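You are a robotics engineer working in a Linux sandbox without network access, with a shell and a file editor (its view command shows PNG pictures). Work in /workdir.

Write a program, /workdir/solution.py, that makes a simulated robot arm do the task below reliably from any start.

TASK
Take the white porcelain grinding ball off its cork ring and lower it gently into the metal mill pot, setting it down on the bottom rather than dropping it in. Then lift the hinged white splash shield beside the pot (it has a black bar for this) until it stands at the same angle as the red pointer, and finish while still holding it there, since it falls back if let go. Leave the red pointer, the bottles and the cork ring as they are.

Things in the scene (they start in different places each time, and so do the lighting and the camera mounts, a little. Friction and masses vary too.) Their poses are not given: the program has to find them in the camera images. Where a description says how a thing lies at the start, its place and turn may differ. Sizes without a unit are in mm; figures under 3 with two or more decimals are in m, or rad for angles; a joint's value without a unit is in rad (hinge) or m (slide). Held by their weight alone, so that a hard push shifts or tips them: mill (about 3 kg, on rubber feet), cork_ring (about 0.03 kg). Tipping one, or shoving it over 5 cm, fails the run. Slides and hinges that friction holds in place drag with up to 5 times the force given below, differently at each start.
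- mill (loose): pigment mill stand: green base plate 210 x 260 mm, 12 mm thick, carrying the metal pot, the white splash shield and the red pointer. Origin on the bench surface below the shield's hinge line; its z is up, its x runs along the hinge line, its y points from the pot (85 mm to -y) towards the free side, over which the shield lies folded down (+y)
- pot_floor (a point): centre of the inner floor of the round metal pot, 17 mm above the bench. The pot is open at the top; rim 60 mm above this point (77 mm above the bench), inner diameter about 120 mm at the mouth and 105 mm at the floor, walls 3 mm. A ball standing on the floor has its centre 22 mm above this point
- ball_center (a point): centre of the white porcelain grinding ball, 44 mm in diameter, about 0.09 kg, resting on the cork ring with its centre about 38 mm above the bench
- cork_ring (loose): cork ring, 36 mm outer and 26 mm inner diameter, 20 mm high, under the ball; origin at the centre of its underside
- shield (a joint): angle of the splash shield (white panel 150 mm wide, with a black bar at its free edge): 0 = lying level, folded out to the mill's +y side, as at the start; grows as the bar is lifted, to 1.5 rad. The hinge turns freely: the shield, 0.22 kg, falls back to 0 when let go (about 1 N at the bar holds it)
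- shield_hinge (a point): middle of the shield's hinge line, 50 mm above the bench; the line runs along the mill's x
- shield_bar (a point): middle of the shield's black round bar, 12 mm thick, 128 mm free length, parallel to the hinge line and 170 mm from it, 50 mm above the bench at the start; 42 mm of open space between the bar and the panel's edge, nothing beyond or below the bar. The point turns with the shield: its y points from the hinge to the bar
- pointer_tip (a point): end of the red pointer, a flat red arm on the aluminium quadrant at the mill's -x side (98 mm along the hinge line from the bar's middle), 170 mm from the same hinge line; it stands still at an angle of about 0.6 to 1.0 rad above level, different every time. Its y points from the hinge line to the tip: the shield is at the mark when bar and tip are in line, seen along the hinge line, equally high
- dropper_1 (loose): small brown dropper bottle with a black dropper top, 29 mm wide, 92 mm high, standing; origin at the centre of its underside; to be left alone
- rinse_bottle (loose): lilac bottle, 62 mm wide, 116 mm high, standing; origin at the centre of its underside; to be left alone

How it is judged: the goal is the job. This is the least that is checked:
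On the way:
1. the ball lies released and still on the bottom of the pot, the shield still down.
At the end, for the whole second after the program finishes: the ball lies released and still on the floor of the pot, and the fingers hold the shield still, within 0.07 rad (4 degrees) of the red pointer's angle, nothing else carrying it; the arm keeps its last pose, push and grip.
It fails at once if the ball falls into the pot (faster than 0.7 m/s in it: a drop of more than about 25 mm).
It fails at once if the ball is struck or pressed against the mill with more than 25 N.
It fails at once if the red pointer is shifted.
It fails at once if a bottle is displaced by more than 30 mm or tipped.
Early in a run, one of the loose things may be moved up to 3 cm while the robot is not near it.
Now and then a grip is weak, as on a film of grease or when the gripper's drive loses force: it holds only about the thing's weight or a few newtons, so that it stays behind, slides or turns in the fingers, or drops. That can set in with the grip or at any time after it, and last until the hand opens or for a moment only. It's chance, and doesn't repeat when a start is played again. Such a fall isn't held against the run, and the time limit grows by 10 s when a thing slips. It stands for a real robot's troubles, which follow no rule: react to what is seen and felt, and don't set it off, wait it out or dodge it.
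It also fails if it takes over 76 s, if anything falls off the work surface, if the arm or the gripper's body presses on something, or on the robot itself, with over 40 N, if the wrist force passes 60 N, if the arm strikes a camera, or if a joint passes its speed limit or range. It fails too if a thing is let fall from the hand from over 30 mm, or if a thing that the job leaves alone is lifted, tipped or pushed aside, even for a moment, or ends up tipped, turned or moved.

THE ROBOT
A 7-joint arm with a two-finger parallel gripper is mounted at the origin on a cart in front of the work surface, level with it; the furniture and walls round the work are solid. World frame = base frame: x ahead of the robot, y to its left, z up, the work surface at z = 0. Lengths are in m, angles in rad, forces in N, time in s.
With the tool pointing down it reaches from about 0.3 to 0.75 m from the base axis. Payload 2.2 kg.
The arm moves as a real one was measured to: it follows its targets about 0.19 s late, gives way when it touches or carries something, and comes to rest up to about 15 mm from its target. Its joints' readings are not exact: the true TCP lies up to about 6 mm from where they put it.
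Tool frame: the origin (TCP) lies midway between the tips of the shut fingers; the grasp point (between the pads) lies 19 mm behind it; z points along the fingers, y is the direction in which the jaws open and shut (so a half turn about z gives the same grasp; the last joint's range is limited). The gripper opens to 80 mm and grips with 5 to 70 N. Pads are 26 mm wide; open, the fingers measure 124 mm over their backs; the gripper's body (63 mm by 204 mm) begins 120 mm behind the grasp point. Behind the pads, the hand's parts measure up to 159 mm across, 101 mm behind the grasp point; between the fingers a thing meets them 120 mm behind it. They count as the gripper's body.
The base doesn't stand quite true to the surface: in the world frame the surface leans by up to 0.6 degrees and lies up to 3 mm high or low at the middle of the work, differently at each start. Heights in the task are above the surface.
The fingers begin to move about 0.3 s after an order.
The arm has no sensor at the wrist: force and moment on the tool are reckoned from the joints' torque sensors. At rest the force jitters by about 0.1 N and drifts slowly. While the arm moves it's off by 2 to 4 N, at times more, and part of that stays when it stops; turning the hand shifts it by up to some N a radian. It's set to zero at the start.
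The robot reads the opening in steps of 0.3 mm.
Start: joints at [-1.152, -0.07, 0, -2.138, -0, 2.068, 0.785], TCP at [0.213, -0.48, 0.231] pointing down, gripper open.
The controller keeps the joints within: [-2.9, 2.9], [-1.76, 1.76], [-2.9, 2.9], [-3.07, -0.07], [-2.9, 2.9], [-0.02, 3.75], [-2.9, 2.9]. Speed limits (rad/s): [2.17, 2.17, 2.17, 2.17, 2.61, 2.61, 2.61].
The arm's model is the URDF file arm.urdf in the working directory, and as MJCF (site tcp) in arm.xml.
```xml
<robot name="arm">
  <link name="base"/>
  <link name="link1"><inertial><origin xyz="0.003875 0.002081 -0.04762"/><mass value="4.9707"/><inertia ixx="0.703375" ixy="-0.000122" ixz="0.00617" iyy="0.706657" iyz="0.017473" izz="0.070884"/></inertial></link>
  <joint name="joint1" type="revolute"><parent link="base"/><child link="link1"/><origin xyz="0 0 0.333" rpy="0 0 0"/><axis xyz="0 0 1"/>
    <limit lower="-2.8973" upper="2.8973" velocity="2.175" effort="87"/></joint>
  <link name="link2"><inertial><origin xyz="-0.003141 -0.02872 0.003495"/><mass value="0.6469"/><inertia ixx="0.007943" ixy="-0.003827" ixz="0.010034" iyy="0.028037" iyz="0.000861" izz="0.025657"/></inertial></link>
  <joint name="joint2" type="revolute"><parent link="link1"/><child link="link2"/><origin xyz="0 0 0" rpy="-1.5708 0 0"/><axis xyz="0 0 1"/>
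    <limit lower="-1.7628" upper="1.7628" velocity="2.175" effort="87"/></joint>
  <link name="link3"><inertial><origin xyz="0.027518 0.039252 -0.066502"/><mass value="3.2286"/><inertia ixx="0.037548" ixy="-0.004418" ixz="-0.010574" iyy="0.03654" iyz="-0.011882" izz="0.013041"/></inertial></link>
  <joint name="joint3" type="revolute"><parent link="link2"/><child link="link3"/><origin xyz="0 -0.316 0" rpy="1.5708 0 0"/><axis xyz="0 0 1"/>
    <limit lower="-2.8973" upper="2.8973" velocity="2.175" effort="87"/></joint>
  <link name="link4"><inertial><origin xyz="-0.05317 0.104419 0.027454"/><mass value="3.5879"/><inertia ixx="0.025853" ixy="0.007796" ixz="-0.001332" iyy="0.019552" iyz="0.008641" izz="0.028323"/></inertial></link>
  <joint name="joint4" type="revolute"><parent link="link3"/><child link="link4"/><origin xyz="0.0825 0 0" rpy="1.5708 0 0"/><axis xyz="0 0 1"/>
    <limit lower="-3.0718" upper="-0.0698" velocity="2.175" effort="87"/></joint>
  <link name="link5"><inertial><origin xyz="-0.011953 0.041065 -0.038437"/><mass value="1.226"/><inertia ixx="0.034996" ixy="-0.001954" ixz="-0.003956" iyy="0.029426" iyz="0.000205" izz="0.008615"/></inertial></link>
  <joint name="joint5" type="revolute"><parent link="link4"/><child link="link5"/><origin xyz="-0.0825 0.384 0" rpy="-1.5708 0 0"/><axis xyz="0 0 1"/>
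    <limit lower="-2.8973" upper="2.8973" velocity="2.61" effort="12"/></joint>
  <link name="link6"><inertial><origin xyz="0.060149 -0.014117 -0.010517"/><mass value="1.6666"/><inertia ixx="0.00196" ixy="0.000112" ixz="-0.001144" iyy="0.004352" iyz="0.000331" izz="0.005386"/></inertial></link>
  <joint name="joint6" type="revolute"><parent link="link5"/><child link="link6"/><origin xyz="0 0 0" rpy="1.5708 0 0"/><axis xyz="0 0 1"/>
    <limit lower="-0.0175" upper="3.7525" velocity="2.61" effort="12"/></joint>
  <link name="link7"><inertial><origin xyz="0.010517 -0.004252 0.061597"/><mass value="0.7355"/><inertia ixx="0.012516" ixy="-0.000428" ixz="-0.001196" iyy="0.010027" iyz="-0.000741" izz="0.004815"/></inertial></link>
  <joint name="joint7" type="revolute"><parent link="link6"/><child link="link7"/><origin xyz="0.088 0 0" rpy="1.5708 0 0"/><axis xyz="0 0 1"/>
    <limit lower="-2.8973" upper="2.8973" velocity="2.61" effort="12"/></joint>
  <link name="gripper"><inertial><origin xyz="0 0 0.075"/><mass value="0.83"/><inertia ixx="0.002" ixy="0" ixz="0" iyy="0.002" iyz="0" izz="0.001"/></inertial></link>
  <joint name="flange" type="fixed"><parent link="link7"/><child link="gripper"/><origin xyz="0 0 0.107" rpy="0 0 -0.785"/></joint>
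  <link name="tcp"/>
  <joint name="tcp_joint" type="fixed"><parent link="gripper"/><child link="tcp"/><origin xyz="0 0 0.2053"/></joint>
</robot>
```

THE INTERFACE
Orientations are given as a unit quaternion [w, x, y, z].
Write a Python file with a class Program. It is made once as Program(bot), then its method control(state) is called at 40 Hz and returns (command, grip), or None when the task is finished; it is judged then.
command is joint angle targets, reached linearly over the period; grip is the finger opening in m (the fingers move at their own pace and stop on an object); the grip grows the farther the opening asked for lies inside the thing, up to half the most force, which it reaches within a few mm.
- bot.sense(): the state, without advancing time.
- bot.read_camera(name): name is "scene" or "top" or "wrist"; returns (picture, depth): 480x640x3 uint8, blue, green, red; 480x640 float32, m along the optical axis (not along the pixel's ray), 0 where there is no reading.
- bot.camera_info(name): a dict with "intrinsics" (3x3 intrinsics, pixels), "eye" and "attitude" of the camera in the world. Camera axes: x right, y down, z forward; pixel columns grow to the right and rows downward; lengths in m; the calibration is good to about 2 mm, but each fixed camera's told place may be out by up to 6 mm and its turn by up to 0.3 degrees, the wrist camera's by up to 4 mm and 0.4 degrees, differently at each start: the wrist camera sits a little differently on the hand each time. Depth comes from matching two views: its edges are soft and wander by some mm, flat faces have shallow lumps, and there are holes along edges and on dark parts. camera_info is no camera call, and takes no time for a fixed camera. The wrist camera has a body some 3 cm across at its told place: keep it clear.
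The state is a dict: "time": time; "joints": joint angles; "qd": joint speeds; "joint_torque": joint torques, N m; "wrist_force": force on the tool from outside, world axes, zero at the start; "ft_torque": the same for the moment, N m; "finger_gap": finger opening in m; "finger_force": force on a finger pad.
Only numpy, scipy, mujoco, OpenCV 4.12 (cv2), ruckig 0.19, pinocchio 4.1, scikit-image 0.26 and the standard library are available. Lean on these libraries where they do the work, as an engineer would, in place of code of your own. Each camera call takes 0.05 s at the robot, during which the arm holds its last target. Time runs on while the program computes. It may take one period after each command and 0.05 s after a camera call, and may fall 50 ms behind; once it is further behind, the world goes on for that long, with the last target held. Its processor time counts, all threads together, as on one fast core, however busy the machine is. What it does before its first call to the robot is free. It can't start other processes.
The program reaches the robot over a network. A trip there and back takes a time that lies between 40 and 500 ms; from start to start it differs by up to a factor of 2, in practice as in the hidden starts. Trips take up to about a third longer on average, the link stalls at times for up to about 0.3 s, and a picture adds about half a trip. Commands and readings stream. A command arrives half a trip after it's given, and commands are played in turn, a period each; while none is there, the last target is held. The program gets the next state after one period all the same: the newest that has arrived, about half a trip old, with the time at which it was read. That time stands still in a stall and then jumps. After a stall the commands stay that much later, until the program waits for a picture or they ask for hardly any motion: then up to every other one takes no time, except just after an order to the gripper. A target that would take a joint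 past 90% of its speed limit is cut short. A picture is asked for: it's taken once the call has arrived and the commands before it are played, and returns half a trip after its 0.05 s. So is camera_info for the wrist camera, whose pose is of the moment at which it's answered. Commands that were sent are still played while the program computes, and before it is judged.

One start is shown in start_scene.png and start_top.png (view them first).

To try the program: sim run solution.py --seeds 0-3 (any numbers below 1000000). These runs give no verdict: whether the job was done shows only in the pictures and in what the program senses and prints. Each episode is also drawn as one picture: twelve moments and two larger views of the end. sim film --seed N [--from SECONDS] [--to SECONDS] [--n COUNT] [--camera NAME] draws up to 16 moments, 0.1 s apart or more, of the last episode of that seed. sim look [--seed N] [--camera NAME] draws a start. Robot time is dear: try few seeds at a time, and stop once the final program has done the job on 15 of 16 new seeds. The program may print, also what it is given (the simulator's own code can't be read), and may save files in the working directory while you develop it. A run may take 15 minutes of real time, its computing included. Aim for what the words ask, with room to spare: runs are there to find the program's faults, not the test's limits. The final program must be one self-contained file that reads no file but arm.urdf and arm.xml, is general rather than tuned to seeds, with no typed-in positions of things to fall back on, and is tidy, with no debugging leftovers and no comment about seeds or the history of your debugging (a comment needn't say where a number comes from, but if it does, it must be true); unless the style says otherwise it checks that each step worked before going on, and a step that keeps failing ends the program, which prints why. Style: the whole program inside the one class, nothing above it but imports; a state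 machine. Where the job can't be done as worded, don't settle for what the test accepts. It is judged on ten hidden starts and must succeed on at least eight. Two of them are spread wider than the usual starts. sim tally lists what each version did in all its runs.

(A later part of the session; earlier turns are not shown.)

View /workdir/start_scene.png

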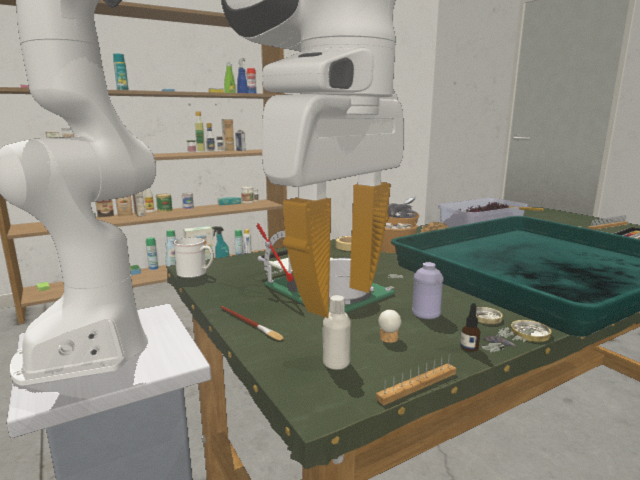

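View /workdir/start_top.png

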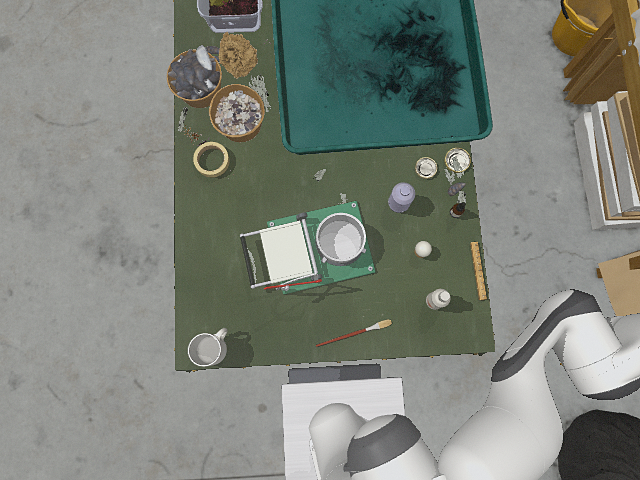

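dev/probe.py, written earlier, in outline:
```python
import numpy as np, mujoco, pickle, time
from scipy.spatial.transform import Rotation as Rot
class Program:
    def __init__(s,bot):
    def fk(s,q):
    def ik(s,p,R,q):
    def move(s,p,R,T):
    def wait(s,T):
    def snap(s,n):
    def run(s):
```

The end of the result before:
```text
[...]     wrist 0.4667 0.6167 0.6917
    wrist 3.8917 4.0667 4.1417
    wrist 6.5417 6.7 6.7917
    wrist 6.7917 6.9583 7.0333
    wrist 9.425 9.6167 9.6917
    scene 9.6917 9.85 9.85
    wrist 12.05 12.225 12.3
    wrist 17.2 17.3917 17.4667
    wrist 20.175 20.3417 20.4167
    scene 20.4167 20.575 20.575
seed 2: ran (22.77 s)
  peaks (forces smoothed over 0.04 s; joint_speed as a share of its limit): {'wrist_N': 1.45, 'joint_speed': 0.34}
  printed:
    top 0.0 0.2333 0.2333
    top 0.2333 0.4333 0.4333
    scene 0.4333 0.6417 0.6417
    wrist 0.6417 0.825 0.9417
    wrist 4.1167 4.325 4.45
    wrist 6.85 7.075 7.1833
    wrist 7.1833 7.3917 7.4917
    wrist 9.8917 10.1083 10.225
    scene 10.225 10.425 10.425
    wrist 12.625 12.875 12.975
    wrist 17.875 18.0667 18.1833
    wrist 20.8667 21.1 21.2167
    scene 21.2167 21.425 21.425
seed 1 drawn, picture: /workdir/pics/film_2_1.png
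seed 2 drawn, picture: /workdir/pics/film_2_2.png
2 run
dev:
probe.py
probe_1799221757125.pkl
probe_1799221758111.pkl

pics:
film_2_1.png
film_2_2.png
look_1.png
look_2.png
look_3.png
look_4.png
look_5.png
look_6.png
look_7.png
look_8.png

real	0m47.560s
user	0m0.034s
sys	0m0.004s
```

```bash
cd /workdir; cat > dev/an.py <<'E'
import pickle,glob,sys,numpy as np,cv2
sys.path.insert(0,'dev')
from probe import Program,Rot
np.set_printoptions(precision=4,suppress=True,linewidth=170)
P=Program(None)
for k,f in enumerate(sorted(glob.glob('dev/probe_*.pkl'))):
    log,pics=pickle.load(open(f,'rb'))
    for p in pics:
        c=p['c']; R=Rot.from_quat(c['attitude'],scalar_first=True).as_matrix()
        if p['name']=='wrist':
            a,B=P.fk(p['st']['joints']); print('wrist',B.T@(c['eye']-a),Rot.from_matrix(B.T@R).as_rotvec(degrees=True),a)
        else: print(p['name'],c['eye'],R[:,2],np.array(c['intrinsics']).ravel())
    print(np.array(c['intrinsics']).ravel(),np.array(pics[3]['c']['intrinsics']).ravel())
    W=[p for p in pics if p['name']=='wrist'][1:]
    W=[W[i] for i in (0,1,3,4,5,6)]
    def dv(d): 
        x=cv2.applyColorMap(np.clip(d/0.5*255,0,255).astype('u1'),cv2.COLORMAP_TURBO); x[d==0]=0; return x
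    cv2.imwrite(f'w{k}.png',np.vstack([np.hstack([w['im'] for w in W[:3]]),np.hstack([dv(w['d']) for w in W[:3]]),np.hstack([w['im'] for w in W[3:]]),np.hstack([dv(w['d']) for w in W[3:]])]))
    if k==0:
      for st,q,g in log[::8]:
        a,B=P.fk(st['joints']); b,C=P.fk(q)
        print(round(st['time'],2),b,(a-b)*1000,((st['joints']-q)*1000).round(1),np.round(st['wrist_force'],1),round(st['finger_gap'],4),g,np.round(st['finger_force'],1))
E
python3 dev/an.py; python3 -c "import matplotlib"
```

View /workdir/w0.png

```text
top [0.2592 0.0607 1.4185] [ 0.168  -0.0072 -0.9858] [523.1304   0.     318.4404   0.     523.1304 244.5325   0.       0.       1.    ]
top [0.2592 0.0607 1.4185] [ 0.168  -0.0072 -0.9858] [523.1304   0.     318.4404   0.     523.1304 244.5325   0.       0.       1.    ]
scene [-0.0152 -0.864   0.4152] [ 0.4842  0.8355 -0.2598] [441.6305   0.     316.7193   0.     441.6305 242.6431   0.       0.       1.    ]
wrist [ 0.0769 -0.0172 -0.1847] [-11.6247 -11.6118  89.4643] [ 0.2127 -0.478   0.2295]
wrist [ 0.0769 -0.0172 -0.1846] [-11.6249 -11.6119  89.4644] [ 0.439  -0.1806  0.2178]
wrist [ 0.0769 -0.0172 -0.1846] [-11.6251 -11.6119  89.4652] [ 0.4751 -0.0034  0.2155]
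wrist [ 0.0769 -0.0172 -0.1846] [-11.6253 -11.6119  89.465 ] [ 0.4751 -0.0034  0.2155]
wrist [ 0.0769 -0.0172 -0.1847] [-11.6245 -11.6125  89.4662] [0.4601 0.1255 0.2164]
scene [-0.0152 -0.864   0.4152] [ 0.4842  0.8355 -0.2598] [441.6305   0.     316.7193   0.     441.6305 242.6431   0.       0.       1.    ]
wrist [ 0.0769 -0.0172 -0.1846] [-11.6248 -11.6119  89.4655] [0.4621 0.1262 0.2524]
wrist [ 0.0769 -0.0172 -0.1846] [-11.6259 -11.6129  89.4647] [0.4547 0.1294 0.2309]
wrist [ 0.0769 -0.0172 -0.1846] [-11.6253 -11.6121  89.4646] [0.4772 0.1479 0.195 ]
scene [-0.0152 -0.864   0.4152] [ 0.4842  0.8355 -0.2598] [441.6305   0.     316.7193   0.     441.6305 242.6431   0.       0.       1.    ]
[441.6305   0.     316.7193   0.     441.6305 242.6431   0.       0.       1.    ] [414.1285   0.     315.6775   0.     414.1285 235.0066   0.       0.       1.    ]
0.0 [ 0.2128 -0.4779  0.2295] [-0.0046 -0.0057  0.0002] [-0.  0. -0.  0. -0. -0.  0.] [0. 0. 0.] 0.0804 0.08 0.0
0.88 [ 0.2156 -0.4744  0.2294] [-2.8711 -3.4972  0.0327] [-4.   6.1 -3.7  7.2 -0.3 -1.3  6.3] [-0.4  0.3  0.1] 0.0804 0.08 0.0
1.09 [ 0.2289 -0.4577  0.2289] [-16.5853 -18.6115  -1.1766] [-23.2  33.4 -20.6  36.   -2.5  -6.8  35.3] [-0.2 -0.2  0.9] 0.0804 0.08 0.0
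1.29 [ 0.2555 -0.4243  0.2278] [-35.9117 -44.9329  -2.9774] [-56.2  79.8 -45.9  83.9  -9.9 -15.3  80.1] [-0.5  0.3  1.2] 0.0801 0.08 0.0
1.47 [ 0.2932 -0.3769  0.2263] [-56.1795 -73.6773  -3.6244] [-96.7 114.5 -74.4 118.3 -25.5 -23.3 125.5] [ 0.4 -0.6 -0.5] 0.0801 0.08 0.0
1.69 [ 0.3369 -0.322   0.2245] [-64.2095 -85.3763  -2.0678] [-119.4   99.   -87.3  101.1  -45.7  -29.1  150.7] [1.5 1.1 0.6] 0.0801 0.08 0.0
1.89 [ 0.3798 -0.2682  0.2228] [-69.2293 -90.004   -0.2833] [-133.3   56.5  -96.8   58.1  -48.6  -32.6  153.9] [1.  0.4 0. ] 0.0801 0.08 0.0
2.08 [ 0.4151 -0.2238  0.2214] [-62.6543 -79.7273   0.1762] [-117.8    7.1  -88.7    7.8  -37.7  -29.6  140.7] [ 1.3  3.7 -1. ] 0.0801 0.08 0.0
2.28 [ 0.4384 -0.1945  0.2205] [-46.8386 -55.7283  -0.084 ] [-78.5 -23.5 -63.9 -23.3 -23.7 -23.7 111.6] [ 0.9  3.9 -0.1] 0.0801 0.08 0.0
2.49 [ 0.4486 -0.1817  0.2201] [-30.2729 -26.8382  -0.41  ] [-36.2 -36.5 -31.8 -36.4 -16.1 -14.6  72.4] [ 1.5  5.1 -0.3] 0.0801 0.08 0.0
2.69 [ 0.45 -0.18  0.22] [-17.8515  -6.387   -1.0673] [ -8.  -32.4  -7.9 -33.2 -15.4  -9.   41.2] [ 2.1  4.9 -0. ] 0.0801 0.08 0.0
2.89 [ 0.45 -0.18  0.22] [-12.194   -0.4093  -1.6861] [  0.2 -22.8  -0.6 -24.8 -15.4  -8.1  24.6] [0.8 4.3 0.1] 0.0801 0.08 0.0
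3.09 [ 0.45 -0.18  0.22] [-11.1935  -0.4989  -2.2615] [  0.3 -18.1  -0.5 -21.4 -15.4  -8.1  18.9] [0.4 4.6 0.4] 0.0801 0.08 0.0
3.27 [ 0.45 -0.18  0.22] [-11.027   -0.5339  -2.2833] [  0.3 -17.6  -0.5 -20.9 -15.4  -8.1  17.9] [1.  4.8 0.4] 0.0801 0.08 0.0
3.49 [ 0.45 -0.18  0.22] [-10.98    -0.546   -2.2325] [  0.3 -17.6  -0.5 -20.8 -15.5  -8.1  17.7] [0.7 4.9 0.5] 0.0801 0.08 0.0
3.69 [ 0.45 -0.18  0.22] [-10.9795  -0.5553  -2.2313] [  0.3 -17.6  -0.5 -20.8 -15.5  -8.1  17.7] [0.8 5.  0.3] 0.0801 0.08 0.0
3.89 [ 0.45 -0.18  0.22] [-10.9829  -0.5707  -2.2309] [  0.2 -17.5  -0.6 -20.8 -15.5  -8.1  17.6] [0.8 5.2 0.1] 0.0801 0.08 0.0
4.33 [ 0.4515 -0.1712  0.22  ] [-12.434   -9.3278  -2.2294] [ -7.6 -11.1  -9.9 -15.  -19.9  -8.2   3.2] [ 0.7  5.4 -0.1] 0.0801 0.08 0.0
4.53 [ 0.4573 -0.1365  0.22  ] [-17.7531 -42.8843  -2.2938] [-38.5  10.3 -46.3   2.6 -36.5  -7.9 -55.3] [ 0.5  4.3 -0.9] 0.0801 0.08 0.0
4.74 [ 0.4662 -0.083   0.22  ] [-19.7764 -78.3775  -3.0948] [ -72.2   29.1  -86.9   13.6  -46.5   -6.2 -136.5] [ 2.   3.2 -0. ] 0.0801 0.08 0.0
4.93 [ 0.4746 -0.0324  0.22  ] [-14.7724 -85.1224  -4.4981] [ -74.6   28.2  -98.7    6.3  -41.8   -4.3 -160.2] [ 1.5  3.3 -0.6] 0.0801 0.08 0.0
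5.14 [ 0.4793 -0.0044  0.22  ] [ -7.694  -52.9756  -4.1566] [ -41.2   12.4  -64.3   -5.1  -26.4   -3.3 -108. ] [3.3 5.7 0.8] 0.0801 0.08 0.0
5.33 [ 0.48 -0.    0.22] [ -5.0662 -17.155   -4.042 ] [ -8.8   4.  -20.2  -7.4 -18.5  -3.2 -38.8] [ 1.5  5.6 -0. ] 0.0801 0.08 0.0
5.53 [ 0.48 -0.    0.22] [-4.8627 -3.5083 -4.5148] [  2.2   2.5  -1.6  -7.4 -17.2  -3.2  -8.1] [2.1 4.9 0.1] 0.0801 0.08 0.0
5.74 [ 0.48 -0.    0.22] [-4.8568 -3.4378 -4.5199] [  2.2   2.5  -1.4  -7.4 -17.2  -3.2  -6.2] [1.1 3.8 0.2] 0.0801 0.08 0.0
5.94 [ 0.48 -0.    0.22] [-4.8638 -3.4331 -4.5287] [  2.2   2.5  -1.4  -7.4 -17.1  -3.2  -6. ] [1.  4.1 0.4] 0.0801 0.08 0.0
6.14 [ 0.48 -0.    0.22] [-4.8635 -3.447  -4.5226] [  2.2   2.5  -1.5  -7.4 -17.2  -3.2  -5.9] [0.7 4.2 0.2] 0.0801 0.08 0.0
6.34 [ 0.48 -0.    0.22] [-4.8584 -3.4368 -4.519 ] [  2.2   2.5  -1.4  -7.4 -17.1  -3.2  -5.9] [0.3 4.3 0.2] 0.0801 0.08 0.0
6.54 [0.48 0.   0.22] [-4.8516 -3.4454 -4.5164] [  2.2   2.5  -1.5  -7.4 -17.2  -3.2  -5.9] [0.4 4.3 0.1] 0.0801 0.08 0.0
7.23 [0.479  0.0063 0.22  ] [-3.8881 -9.7733 -4.5246] [ -3.6   6.8  -8.1  -4.5 -21.3  -2.9 -15.9] [0.8 4.3 0.4] 0.0801 0.08 0.0
7.42 [0.4752 0.0314 0.22  ] [  0.0072 -34.3645  -4.5484] [-26.6  21.6 -35.2   4.  -35.   -1.3 -55.4] [0.1 3.5 0.5] 0.0801 0.08 0.0
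7.63 [0.4692 0.0701 0.22  ] [  5.915  -60.1142  -5.2984] [ -53.1   36.   -64.     8.9  -44.5    1.4 -101.7] [ 4.1  2.2 -0.1] 0.0801 0.08 0.0
7.83 [0.4636 0.1066 0.22  ] [ 10.0229 -61.396   -5.0138] [ -52.5   33.7  -70.     4.4  -40.4    3.7 -111.8] [ 1.6  3.8 -0.9] 0.0801 0.08 0.0
8.03 [0.4605 0.1268 0.22  ] [  7.9672 -39.4291  -3.8098] [-29.7  19.8 -47.4  -1.9 -28.6   4.8 -77.5] [1.  5.  1.3] 0.0801 0.08 0.0
8.23 [0.46 0.13 0.22] [  2.4201 -13.3574  -3.428 ] [ -6.4  10.3 -14.4  -3.2 -20.4   5.  -27.7] [ 1.2  6.3 -0.5] 0.0801 0.08 0.0
8.43 [0.46 0.13 0.22] [ 0.1224 -4.5204 -3.6197] [  0.4   7.9  -1.6  -3.2 -18.3   5.   -7.9] [ 1.3  4.5 -0.6] 0.0801 0.08 0.0
8.62 [0.46 0.13 0.22] [ 0.1161 -4.4777 -3.6212] [  0.4   7.9  -1.6  -3.2 -18.2   5.   -6.8] [1.2 3.9 0.2] 0.0801 0.08 0.0
8.82 [0.46 0.13 0.22] [ 0.1143 -4.4837 -3.6242] [  0.4   7.9  -1.6  -3.2 -18.2   5.   -6.6] [0.8 4.3 0.3] 0.0801 0.08 0.0
9.03 [0.46 0.13 0.22] [ 0.1139 -4.4733 -3.6246] [  0.4   7.9  -1.6  -3.2 -18.2   5.   -6.6] [1.  4.2 0.2] 0.0801 0.08 0.0
9.23 [0.46 0.13 0.22] [ 0.1109 -4.47   -3.6294] [  0.4   7.9  -1.6  -3.2 -18.2   5.   -6.6] [0.9 4.2 0.4] 0.0801 0.08 0.0
9.43 [0.46 0.13 0.22] [ 0.1111 -4.4749 -3.6271] [  0.4   7.9  -1.6  -3.2 -18.2   5.   -6.6] [0.7 4.4 0.3] 0.0801 0.03 0.0
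10.05 [0.46   0.13   0.2232] [ 0.1194 -4.4726 -6.7738] [ -0.   11.8   0.6  -8.3 -19.6  13.6  -5.2] [0.7 4.4 0.6] 0.0801 0.03 0.0
10.25 [0.46   0.13   0.2345] [  0.1084  -4.3968 -18.0646] [ -1.4  24.9   8.1 -27.5 -23.5  44.5  -0.7] [0.9 4.  0.1] 0.0788 0.03 0.0
10.45 [0.46  0.13  0.249] [  1.1042  -3.7993 -29.5623] [ -2.6  33.9  17.2 -51.  -24.8  81.9   4. ] [2.2 4.9 0.5] 0.0609 0.03 0.0
10.65 [0.46   0.13   0.2584] [  1.7935  -3.4196 -26.5125] [ -3.   26.   18.4 -48.9 -22.6  77.1   6.4] [ 1.8  4.8 -0.7] 0.0411 0.03 0.0
10.85 [0.46 0.13 0.26] [  2.3421  -3.7554 -13.9195] [ -3.1  10.2  12.4 -28.9 -19.6  47.    6.8] [ 2.5  5.5 -0.1] 0.0302 0.03 0.0
11.05 [0.46 0.13 0.26] [ 2.394  -3.776  -7.7753] [ -3.1   2.7   9.7 -19.1 -18.4  32.3   6.8] [ 2.7  5.4 -0.9] 0.0299 0.03 0.0
11.25 [0.46 0.13 0.26] [ 2.1414 -3.8157 -7.6091] [ -3.1   2.4   9.6 -18.6 -18.4  30.9   6.8] [ 2.4  4.7 -1.2] 0.0299 0.03 0.0
11.44 [0.46 0.13 0.26] [ 2.0885 -3.831  -7.6243] [ -3.1   2.4   9.6 -18.6 -18.4  30.7   6.8] [ 2.6  4.4 -1.1] 0.0299 0.03 0.0
11.65 [0.46 0.13 0.26] [ 2.0769 -3.8202 -7.6337] [ -3.1   2.4   9.6 -18.6 -18.4  30.7   6.8] [ 2.7  4.6 -1.2] 0.0299 0.03 0.0
11.85 [0.46 0.13 0.26] [ 2.0871 -3.8284 -7.6197] [ -3.1   2.4   9.6 -18.6 -18.4  30.7   6.8] [ 2.6  4.4 -1.1] 0.0299 0.03 0.0
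12.05 [0.46   0.1302 0.26  ] [ 2.0877 -4.0372 -7.6206] [ -3.2   2.3   9.2 -18.8 -18.4  30.7   6.4] [ 2.5  4.4 -1.1] 0.0299 0.0 0.0
12.5 [0.46  0.132 0.26 ] [ 2.0859 -5.8133 -7.6191] [ -4.1   1.    6.6 -20.3 -18.2  30.7   2.6] [ 2.6  4.5 -1. ] 0.0299 0.0 0.0
12.7 [0.46  0.132 0.26 ] [ 2.0698 -5.6971 -7.628 ] [ -4.1   1.    6.6 -20.3 -17.7  30.7   2.6] [ 2.3  4.8 -0.4] 0.0288 0.0 0.0
12.89 [0.46  0.132 0.26 ] [ 2.0653 -5.6757 -7.6266] [ -4.1   1.    6.6 -20.3 -17.6  30.6   2.6] [ 2.3  4.7 -0.6] 0.0117 0.0 0.0
13.09 [0.46  0.134 0.26 ] [ 2.0636 -7.6727 -7.6272] [ -5.   -0.4   3.5 -22.  -17.4  30.6  -1.7] [ 2.3  4.8 -0.6] 0.0005 0.0 0.0
13.29 [0.46  0.134 0.26 ] [ 2.1134 -7.565  -7.5601] [ -5.   -0.4   3.5 -21.9 -17.   30.6  -1.7] [ 2.4  5.  -0.3] 0.0005 0.0 0.0
13.5 [0.46  0.134 0.26 ] [ 2.2835 -7.3771 -7.3119] [ -5.   -0.4   3.5 -21.3 -16.7  30.6  -1.7] [2.6 5.  0.4] 0.0005 0.0 0.0
13.7 [0.46   0.1342 0.26  ] [ 2.2966 -7.5753 -7.2901] [ -5.1  -0.5   3.2 -21.5 -16.6  30.5  -2.1] [2.6 4.9 0.1] 0.0005 0.0 0.0
13.9 [0.46  0.136 0.26 ] [ 2.2951 -9.3557 -7.2865] [ -6.   -1.8   0.5 -23.  -16.4  30.5  -6. ] [ 2.6  5.1 -0. ] 0.0005 0.0 0.0
14.1 [0.46  0.136 0.26 ] [ 2.2506 -8.4041 -7.0081] [ -4.4  -1.9   0.5 -22.4 -15.9  30.3  -6. ] [2.1 5.  0.3] 0.0005 0.0 0.0
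14.29 [0.46  0.136 0.26 ] [ 2.2176 -8.0405 -6.9166] [ -3.7  -1.9   0.5 -22.2 -15.9  30.2  -6. ] [2.7 5.3 0.4] 0.0005 0.0 0.0
14.5 [0.46   0.136  0.2599] [ 2.2125 -8.0413 -6.8519] [ -3.7  -1.9   0.5 -22.  -15.8  30.   -6. ] [2.5 5.1 0.2] 0.0005 0.0 0.0
14.7 [0.46  0.136 0.259] [ 2.2114 -8.0374 -5.9238] [ -3.7  -2.7  -0.1 -20.2 -15.7  27.6  -6.2] [2.7 5.1 0.3] 0.0005 0.0 0.0
14.9 [0.46   0.136  0.2565] [ 2.2177 -8.0434 -3.3991] [ -3.6  -4.8  -1.6 -15.5 -15.3  20.9  -6.8] [2.6 5.2 0.2] 0.0005 0.0 0.0
15.1 [0.46   0.136  0.2524] [ 2.2108 -8.0479  0.724 ] [ -3.4  -8.5  -4.1  -7.7 -14.4   9.8  -7.9] [2.6 4.9 0.3] 0.0005 0.0 0.0
15.3 [0.46   0.136  0.2471] [ 2.0082 -7.8017  5.7457] [ -3.1 -13.3  -6.7   1.7 -13.2  -4.3  -9.4] [ 2.2  5.2 -0.3] 0.0005 0.0 0.0
15.5 [0.46   0.136  0.2415] [-0.1731 -7.5677  8.1941] [ -2.6 -16.6  -8.    7.1 -11.8 -19.3 -11.2] [3.2 3.6 0. ] 0.0005 0.0 0.0
15.7 [0.46   0.136  0.2365] [-3.4114 -7.5155  8.1638] [ -2.1 -16.9  -8.9   9.3 -10.2 -32.9 -12.9] [1.  4.1 0.2] 0.0005 0.0 0.0
15.9 [0.46   0.136  0.2327] [-4.9869 -7.3517  7.8016] [ -1.7 -16.2  -9.5  10.2  -8.9 -39.1 -14.4] [ 0.4  5.  -1. ] 0.0005 0.0 0.0
16.1 [0.46   0.136  0.2306] [-5.196  -6.984   5.5157] [ -1.5 -13.8  -8.4   6.3  -8.1 -33.8 -14.7] [1.2 3.2 1.5] 0.0005 0.0 0.0
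16.3 [0.46  0.136 0.23 ] [-5.3279 -6.7088  2.7152] [ -1.4 -10.6  -7.    1.5  -7.9 -26.7 -14.1] [1.1 4.9 0.6] 0.0005 0.0 0.0
16.49 [0.46  0.136 0.23 ] [-5.3558 -6.572   1.1847] [ -1.4  -8.8  -6.2  -1.1  -7.9 -22.6 -13.7] [1.3 4.1 0.7] 0.0005 0.0 0.0
16.7 [0.46  0.136 0.23 ] [-5.3384 -6.5492  0.8992] [ -1.4  -8.5  -6.   -1.7  -7.9 -21.7 -13.6] [0.8 4.3 1.1] 0.0005 0.0 0.0
16.9 [0.46  0.136 0.23 ] [-5.3139 -6.5465  0.9115] [ -1.4  -8.5  -6.   -1.7  -7.9 -21.6 -13.6] [1.  4.3 1. ] 0.0005 0.0 0.0
17.1 [0.46  0.136 0.23 ] [-5.3108 -6.5472  0.9088] [ -1.4  -8.5  -6.   -1.7  -7.9 -21.6 -13.6] [0.9 4.3 1. ] 0.0005 0.0 0.0
17.52 [0.4601 0.1361 0.2298] [-5.4042 -6.6166  1.0626] [ -1.   -9.5  -8.   -2.5  -4.8 -21.6 -16.6] [1.  4.2 1. ] 0.0005 0.08 0.0
17.77 [0.4614 0.137  0.2279] [-6.7479 -7.521   3.0452] [  5.5 -23.3 -33.7 -13.4  36.5 -20.6 -56.5] [0.9 4.5 1.1] 0.0005 0.08 0.0
17.98 [0.4647 0.1393 0.2229] [-10.5328  -7.558    7.1521] [  22.   -63.8  -92.5  -43.5  144.2   -9.1 -150.9] [0.6 4.  0.4] 0.0088 0.08 0.0
18.18 [0.4694 0.1426 0.2159] [-16.8263  -9.3666   9.1849] [  41.1 -137.2 -152.5  -94.4  265.9   33.8 -255. ] [2.2 3.  0.7] 0.0286 0.08 0.0
18.38 [0.4742 0.146  0.2087] [-18.7363 -10.057    9.6218] [  21.9 -226.5 -156.3 -142.1  345.4  117.7 -314.1] [0.9 4.9 0.7] 0.0486 0.08 0.0
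18.57 [0.4779 0.1486 0.2031] [-16.8995  -8.7845   7.0221] [ -43.6 -264.   -85.4 -161.8  319.4  186.3 -279.5] [ 2.2  5.2 -1.5] 0.0686 0.08 0.0
18.77 [0.4797 0.1498 0.2004] [-13.8389  -8.7676   4.1846] [ -77.4 -203.6  -13.4 -131.4  198.4  157.4 -171.3] [ 1.3  6.  -1.8] 0.0798 0.08 0.0
18.97 [0.48 0.15 0.2 ] [-8.0619 -6.5431 -0.1143] [ -44.  -103.9   -1.1  -78.2   83.3   88.2  -73.6] [ 2.2  4.3 -0.5] 0.0801 0.08 0.0
19.17 [0.48 0.15 0.2 ] [-4.7624 -2.6649 -5.1545] [-17.4 -39.   -1.1 -43.2  28.6  47.2 -24.9] [1.  4.9 0.2] 0.0801 0.08 0.0
19.38 [0.48 0.15 0.2 ] [-3.203  -2.0355 -5.8315] [-13.8 -23.7  -1.1 -32.6  19.   37.6 -17.1] [ 3.   5.2 -0.9] 0.0801 0.08 0.0
19.57 [0.48 0.15 0.2 ] [-2.7862 -2.0702 -5.014 ] [-13.7 -23.7  -1.1 -30.5  18.7  35.7 -17. ] [ 2.4  4.4 -1.1] 0.0801 0.08 0.0
19.77 [0.48 0.15 0.2 ] [-2.8052 -2.0513 -4.9607] [-13.6 -23.7  -1.1 -30.4  18.7  35.5 -17. ] [ 2.   4.2 -1.2] 0.0801 0.08 0.0
19.98 [0.48 0.15 0.2 ] [-2.8008 -2.0518 -4.9561] [-13.6 -23.7  -1.1 -30.4  18.7  35.5 -17. ] [ 1.9  4.1 -1.1] 0.0801 0.08 0.0
top [0.2312 0.0423 1.4443] [ 0.1971  0.0095 -0.9803] [523.1304   0.     318.4404   0.     523.1304 244.5325   0.       0.       1.    ]
top [0.2312 0.0423 1.4443] [ 0.1971  0.0095 -0.9803] [523.1304   0.     318.4404   0.     523.1304 244.5325   0.       0.       1.    ]
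scene [-0.0402 -0.8858  0.4085] [ 0.4827  0.8381 -0.2542] [441.6305   0.     316.7193   0.     441.6305 242.6431   0.       0.       1.    ]
wrist [ 0.0769 -0.0172 -0.1846] [-11.6261 -11.6134  89.4648] [ 0.2128 -0.478   0.2295]
wrist [ 0.0769 -0.0172 -0.1846] [-11.6255 -11.6121  89.4638] [ 0.4389 -0.1808  0.2178]
wrist [ 0.0769 -0.0172 -0.1846] [-11.6257 -11.6121  89.4638] [ 0.4752 -0.0035  0.2155]
wrist [ 0.0769 -0.0172 -0.1846] [-11.6251 -11.6118  89.4646] [ 0.4752 -0.0035  0.2155]
wrist [ 0.0769 -0.0172 -0.1846] [-11.6244 -11.6119  89.4645] [0.4601 0.1256 0.2163]
scene [-0.0402 -0.8858  0.4085] [ 0.4827  0.8381 -0.2542] [441.6305   0.     316.7193   0.     441.6305 242.6431   0.       0.       1.    ]
wrist [ 0.0769 -0.0172 -0.1846] [-11.6256 -11.6121  89.464 ] [0.4621 0.1262 0.2523]
wrist [ 0.0769 -0.0172 -0.1846] [-11.6248 -11.6122  89.4649] [0.4547 0.1294 0.231 ]
wrist [ 0.0769 -0.0172 -0.1846] [-11.6256 -11.6112  89.4643] [0.4772 0.148  0.1951]
scene [-0.0402 -0.8858  0.4085] [ 0.4827  0.8381 -0.2542] [441.6305   0.     316.7193   0.     441.6305 242.6431   0.       0.       1.    ]
[441.6305   0.     316.7193   0.     441.6305 242.6431   0.       0.       1.    ] [414.1285   0.     315.6775   0.     414.1285 235.0066   0.       0.       1.    ]
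Traceback (most recent call last):
  File "<string>", line 1, in <module>
    import matplotlib
ModuleNotFoundError: No module named 'matplotlib'
```

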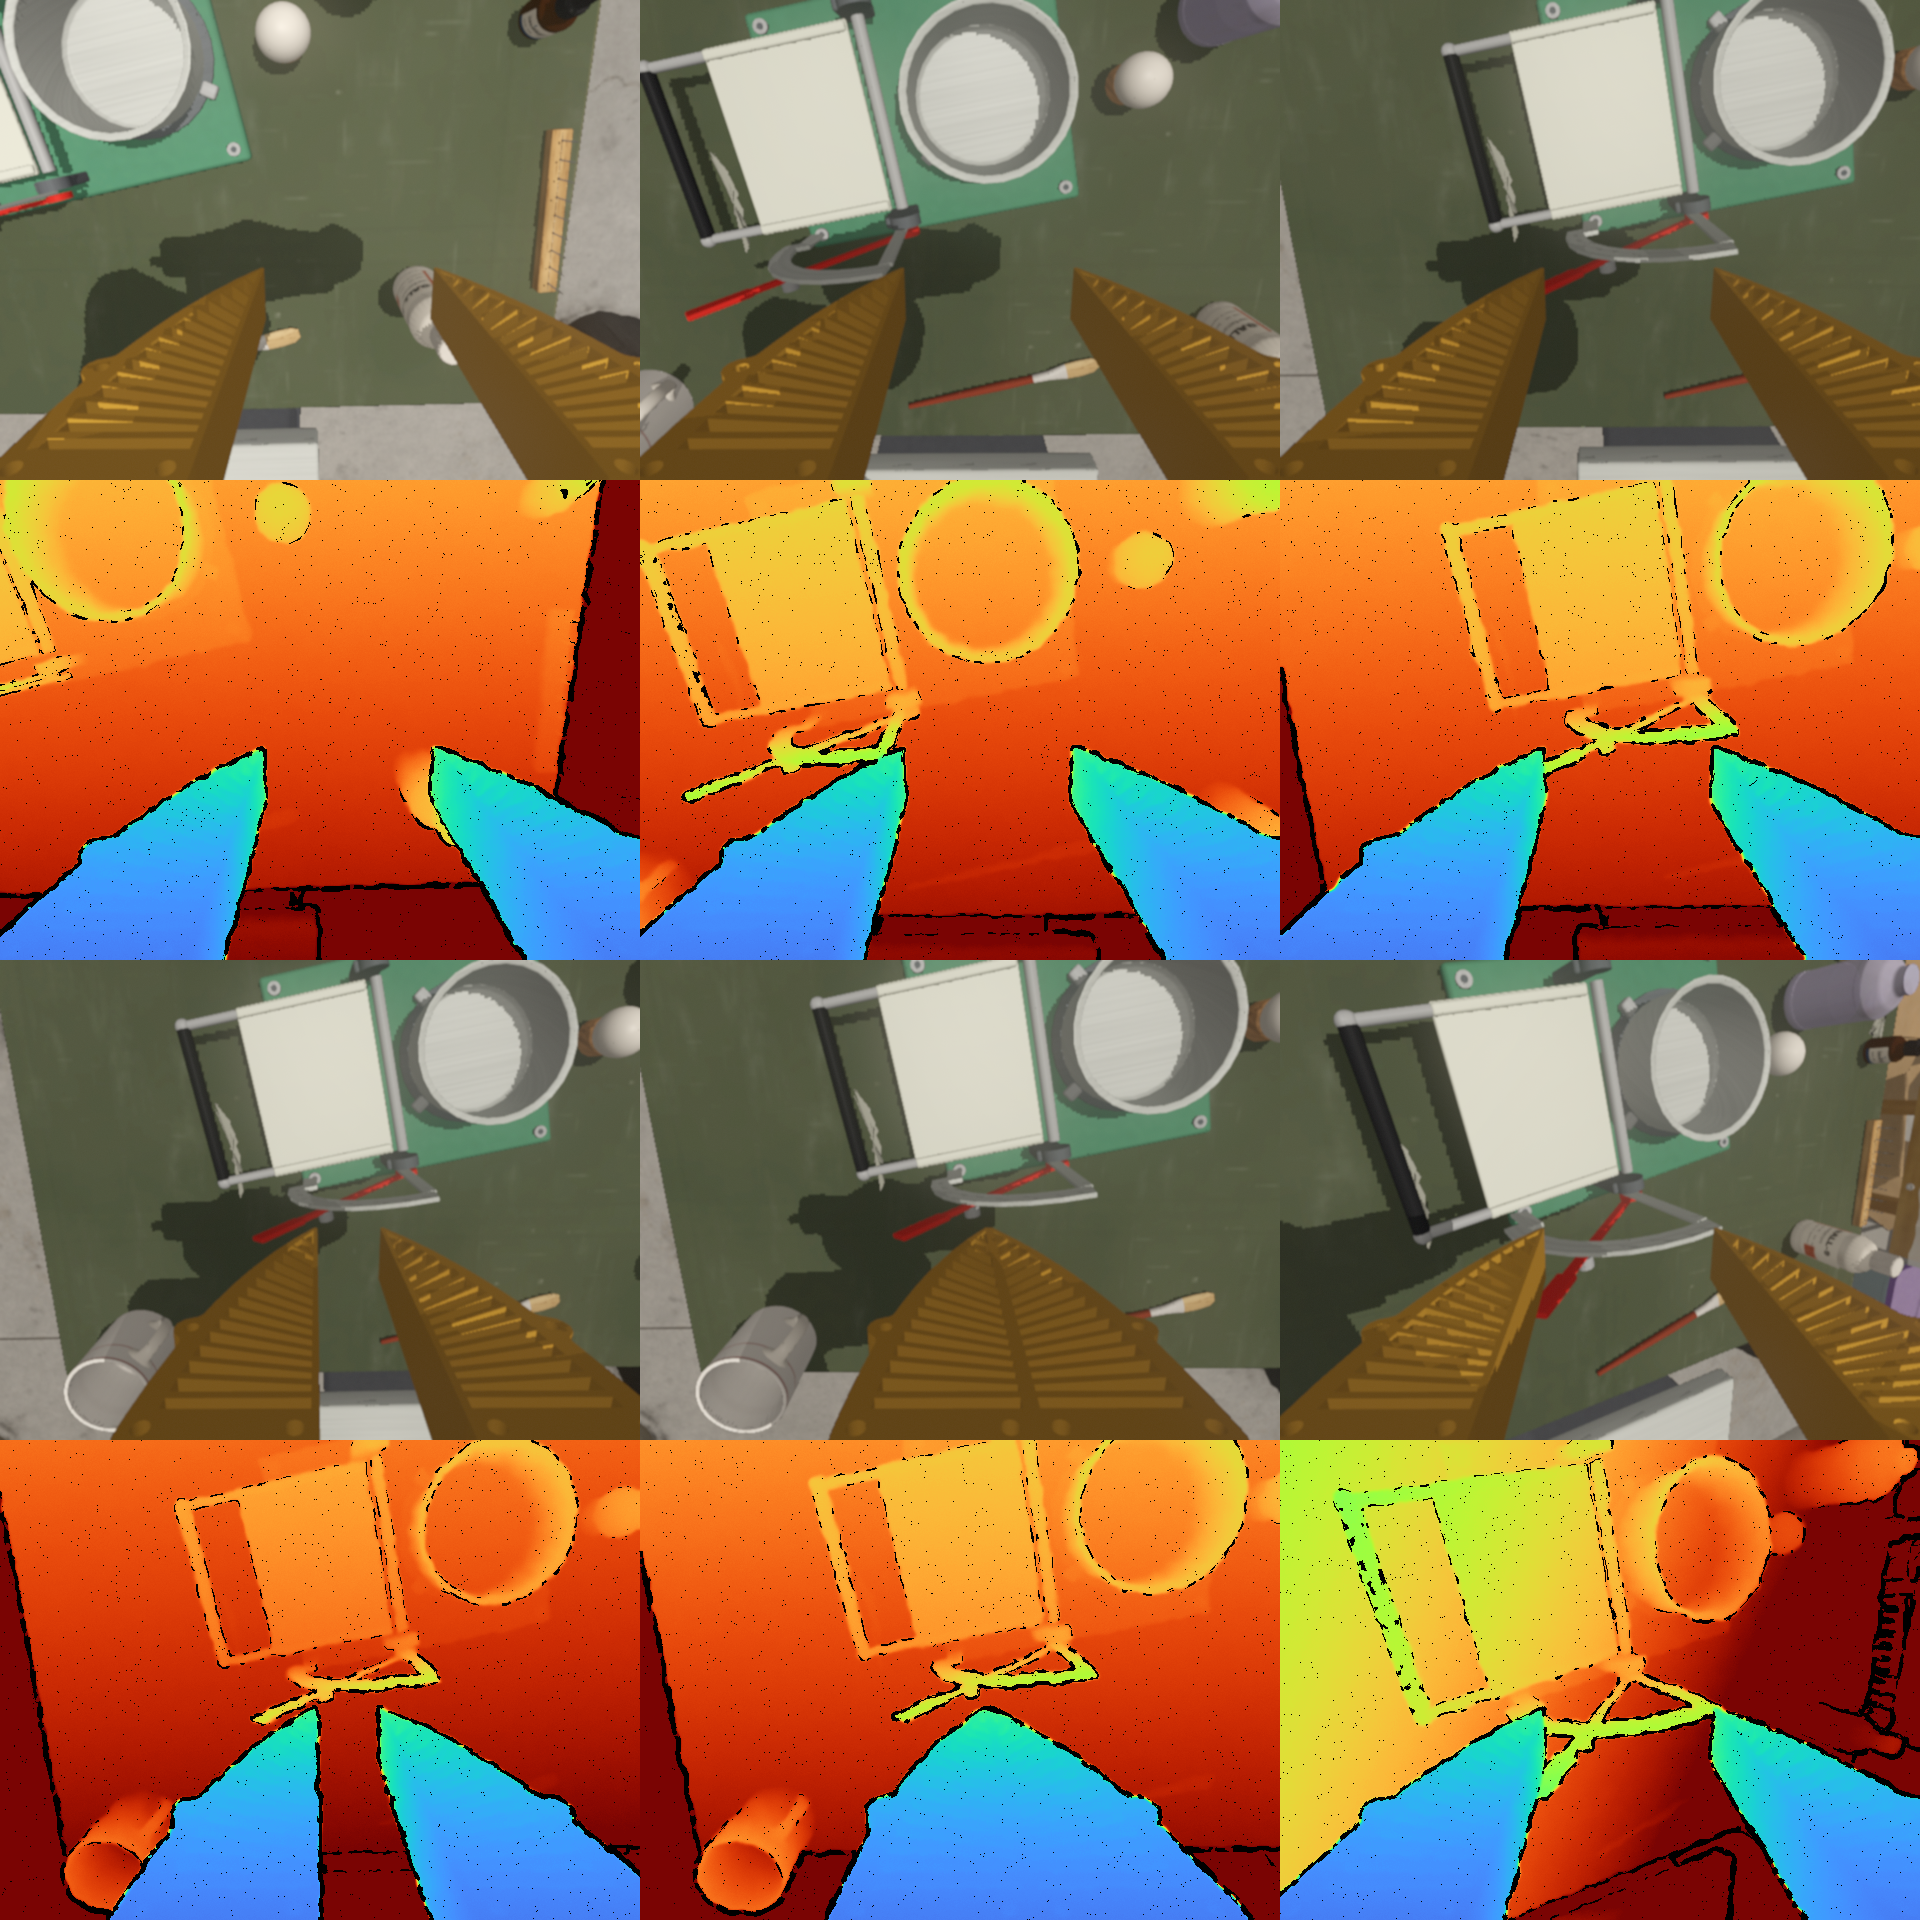

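```bash
cd /workdir; cat > dev/ident.py <<'E'
import pickle,glob,sys,numpy as np,cv2,mujoco
sys.path.insert(0,'dev')
from probe import Program,Rot
np.set_printoptions(precision=3,suppress=True,linewidth=170)
P=Program(None)
def plot(series,name,w=640,h=300,scatter=True):
    ims=[]
    for x,y in series:
        im=np.full((h,w,3),255,'u1'); x=np.asarray(x);y=np.asarray(y)
        xm,ym=np.abs(x).max(),np.abs(y).max()
        cv2.line(im,(0,h//2),(w,h//2),(200,200,200));cv2.line(im,(w//2,0),(w//2,h),(200,200,200))
        for a,b in zip(x,y): cv2.circle(im,(int(w/2+a/xm*w*.48),int(h/2-b/ym*h*.48)),1,(200,0,0),-1)
        cv2.putText(im,f'x {xm:.3f} y {ym:.3f}',(5,15),0,.5,(0,0,0)); ims.append(im)
    while len(ims)%3: ims.append(ims[0]*0)
    cv2.imwrite(name,np.vstack([np.hstack(ims[i:i+3]) for i in range(0,len(ims),3)]))
log,pics=pickle.load(open(sorted(glob.glob('dev/probe_*.pkl'))[0],'rb'))
t=np.array([l[0]['time'] for l in log]);q=np.array([l[0]['joints'] for l in log]);qd=np.array([l[0]['qd'] for l in log]);qc=np.array([l[1] for l in log]);tau=np.array([l[0]['joint_torque'] for l in log])
print(np.diff(t)[:60]); print(tau[::60]); print(qd[100:110]); print(q[100:110]*1000)
Kq=np.diag([40,30,50,25,35,25,10.]);Kx=np.diag([750,750,750,15,15,15.]);Dq=np.diag([4,6,5,5,3,2,1.]);Dx=np.diag([37,37,37,2,2,2.])
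from scipy.signal import savgol_filter
qdd=savgol_filter(qd,7,2,deriv=1,delta=.025,axis=0)
res=[];G=[]
for i in range(len(t)):
    P.fk(q[i]); J=np.zeros((6,7)); mujoco.mj_jac(P.m,P.d,J[:3],J[3:],P.d.xpos[8],8)
    P.d.qvel[:]=qd[i]; mujoco.mj_forward(P.m,P.d); M=np.zeros((7,7)); mujoco.mj_fullM(P.m,M,P.d.qM)
    G.append(P.d.qfrc_bias.copy())
    res.append((Kq+J.T@Kx@J)@(qc[max(i-4,0)]-q[i])-(Dq+J.T@Dx@J)@qd[i]-M@qdd[i])
res=np.array(res); print((tau-np.array(G))[::60])
plot([(qd[:,j],res[:,j]) for j in range(7)],'m.png')
E
python3 dev/ident.py
```

View /workdir/m.png

```text
[0.708 0.025 0.033 0.025 0.025 0.017 0.017 0.025 0.042 0.025 0.025 0.025 0.025 0.025 0.025 0.025 0.025 0.025 0.017 0.033 0.025 0.025 0.025 0.025 0.025 0.025 0.017 0.033
 0.025 0.025 0.025 0.    0.05  0.025 0.025 0.025 0.025 0.025 0.025 0.025 0.025 0.025 0.025 0.025 0.017 0.033 0.025 0.025 0.025 0.025 0.025 0.025 0.025 0.025 0.025 0.017
 0.025 0.025 0.033 0.025]
[[  0.201 -27.782   0.191  23.227   0.583   2.548   0.057]
 [ -1.956 -22.449  -3.603  23.167   1.321   3.261   0.007]
 [ -2.394 -20.276  -4.556  24.315   1.169   3.281   0.076]
 [ -2.508 -18.08   -6.059  22.862   1.394   2.678   0.527]
 [ -0.838 -18.426  -4.237  23.093   1.382   2.728   0.674]
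 [ -2.116 -14.833  -6.9    22.013   1.311   2.188   0.692]
 [ -2.63  -14.251  -9.126  22.839   1.266   1.404   0.497]
 [ -1.792 -14.414  -8.426  23.62    1.297   1.532   0.472]
 [ -1.613 -13.904  -7.694  23.171   1.314   1.356   0.647]
 [ -1.538 -12.957  -7.211  21.964   1.203   2.438   0.696]
 [ -1.738 -12.813  -6.648  21.44    0.982   2.863   0.697]
 [ -1.372 -16.536  -0.827  22.546  -0.571   0.114   0.647]]
[[ 0.     0.002 -0.     0.001  0.001 -0.    -0.004]
 [-0.001  0.001 -0.003  0.001 -0.     0.001 -0.003]
 [ 0.    -0.001  0.002  0.001  0.     0.    -0.003]
 [ 0.     0.     0.001  0.001  0.     0.    -0.002]
 [-0.001  0.001 -0.001  0.002 -0.001  0.    -0.004]
 [ 0.     0.     0.001  0.001 -0.001 -0.    -0.002]
 [-0.     0.    -0.     0.     0.    -0.    -0.001]
 [ 0.001  0.001 -0.001  0.002 -0.001 -0.    -0.001]
 [ 0.     0.     0.     0.001  0.    -0.001 -0.001]
 [-0.     0.001  0.     0.    -0.001 -0.    -0.   ]]
[[ -734.693  -208.214   340.381 -2309.819    58.34   2099.548   365.62 ]
 [ -734.681  -208.212   340.383 -2309.779    58.347  2099.571   365.53 ]
 [ -734.692  -208.198   340.392 -2309.76     58.342  2099.569   365.445]
 [ -734.698  -208.211   340.38  -2309.747    58.338  2099.554   365.403]
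 [ -734.694  -208.206   340.379 -2309.718    58.345  2099.558   365.37 ]
 [ -734.693  -208.2     340.386 -2309.694    58.344  2099.564   365.296]
 [ -734.697  -208.203   340.387 -2309.663    58.341  2099.579   365.264]
 [ -734.694  -208.206   340.38  -2309.653    58.343  2099.565   365.219]
 [ -734.694  -208.207   340.387 -2309.625    58.334  2099.571   365.202]
 [ -734.695  -208.216   340.39  -2309.614    58.342  2099.56    365.182]]
Traceback (most recent call last):
  File "/workdir/dev/ident.py", line 25, in <module>
    P.d.qvel[:]=qd[i]; mujoco.mj_forward(P.m,P.d); M=np.zeros((7,7)); mujoco.mj_fullM(P.m,M,P.d.qM)
                                                                      ~~~~~~~~~~~~~~~^^^^^^^^^^^^^^
TypeError: mj_fullM(): incompatible function arguments. The following argument types are supported:
    1. (m: mujoco._structs.MjModel, d: mujoco._structs.MjData, dst: typing.Annotated[numpy.typing.NDArray[numpy.float64], "[m, n]", "flags.writeable", "flags.c_contiguous"]) -> None

Invoked with: <mujoco._structs.MjModel object at 0x7f5aa5adddb0>, array([[0., 0., 0., 0., 0., 0., 0.],
       [0., 0., 0., 0., 0., 0., 0.],
       [0., 0., 0., 0., 0., 0., 0.],
       [0., 0., 0., 0., 0., 0., 0.],
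       [0., 0., 0., 0., 0., 0., 0.],
       [0., 0., 0., 0., 0., 0., 0.],
       [0., 0., 0., 0., 0., 0., 0.]]), array([ 1.607,  2.187, -0.025,  1.448, -0.023,  1.29 ,  1.171, -0.01 , -0.979, -0.008,  0.101,  0.023,  0.026, -0.016,  0.028,  0.115, -0.   ,  0.185,  0.002, -0.129,
        0.002,  0.038, -0.002,  0.002, -0.002, -0.01 ,  0.001, -0.01 ])
```

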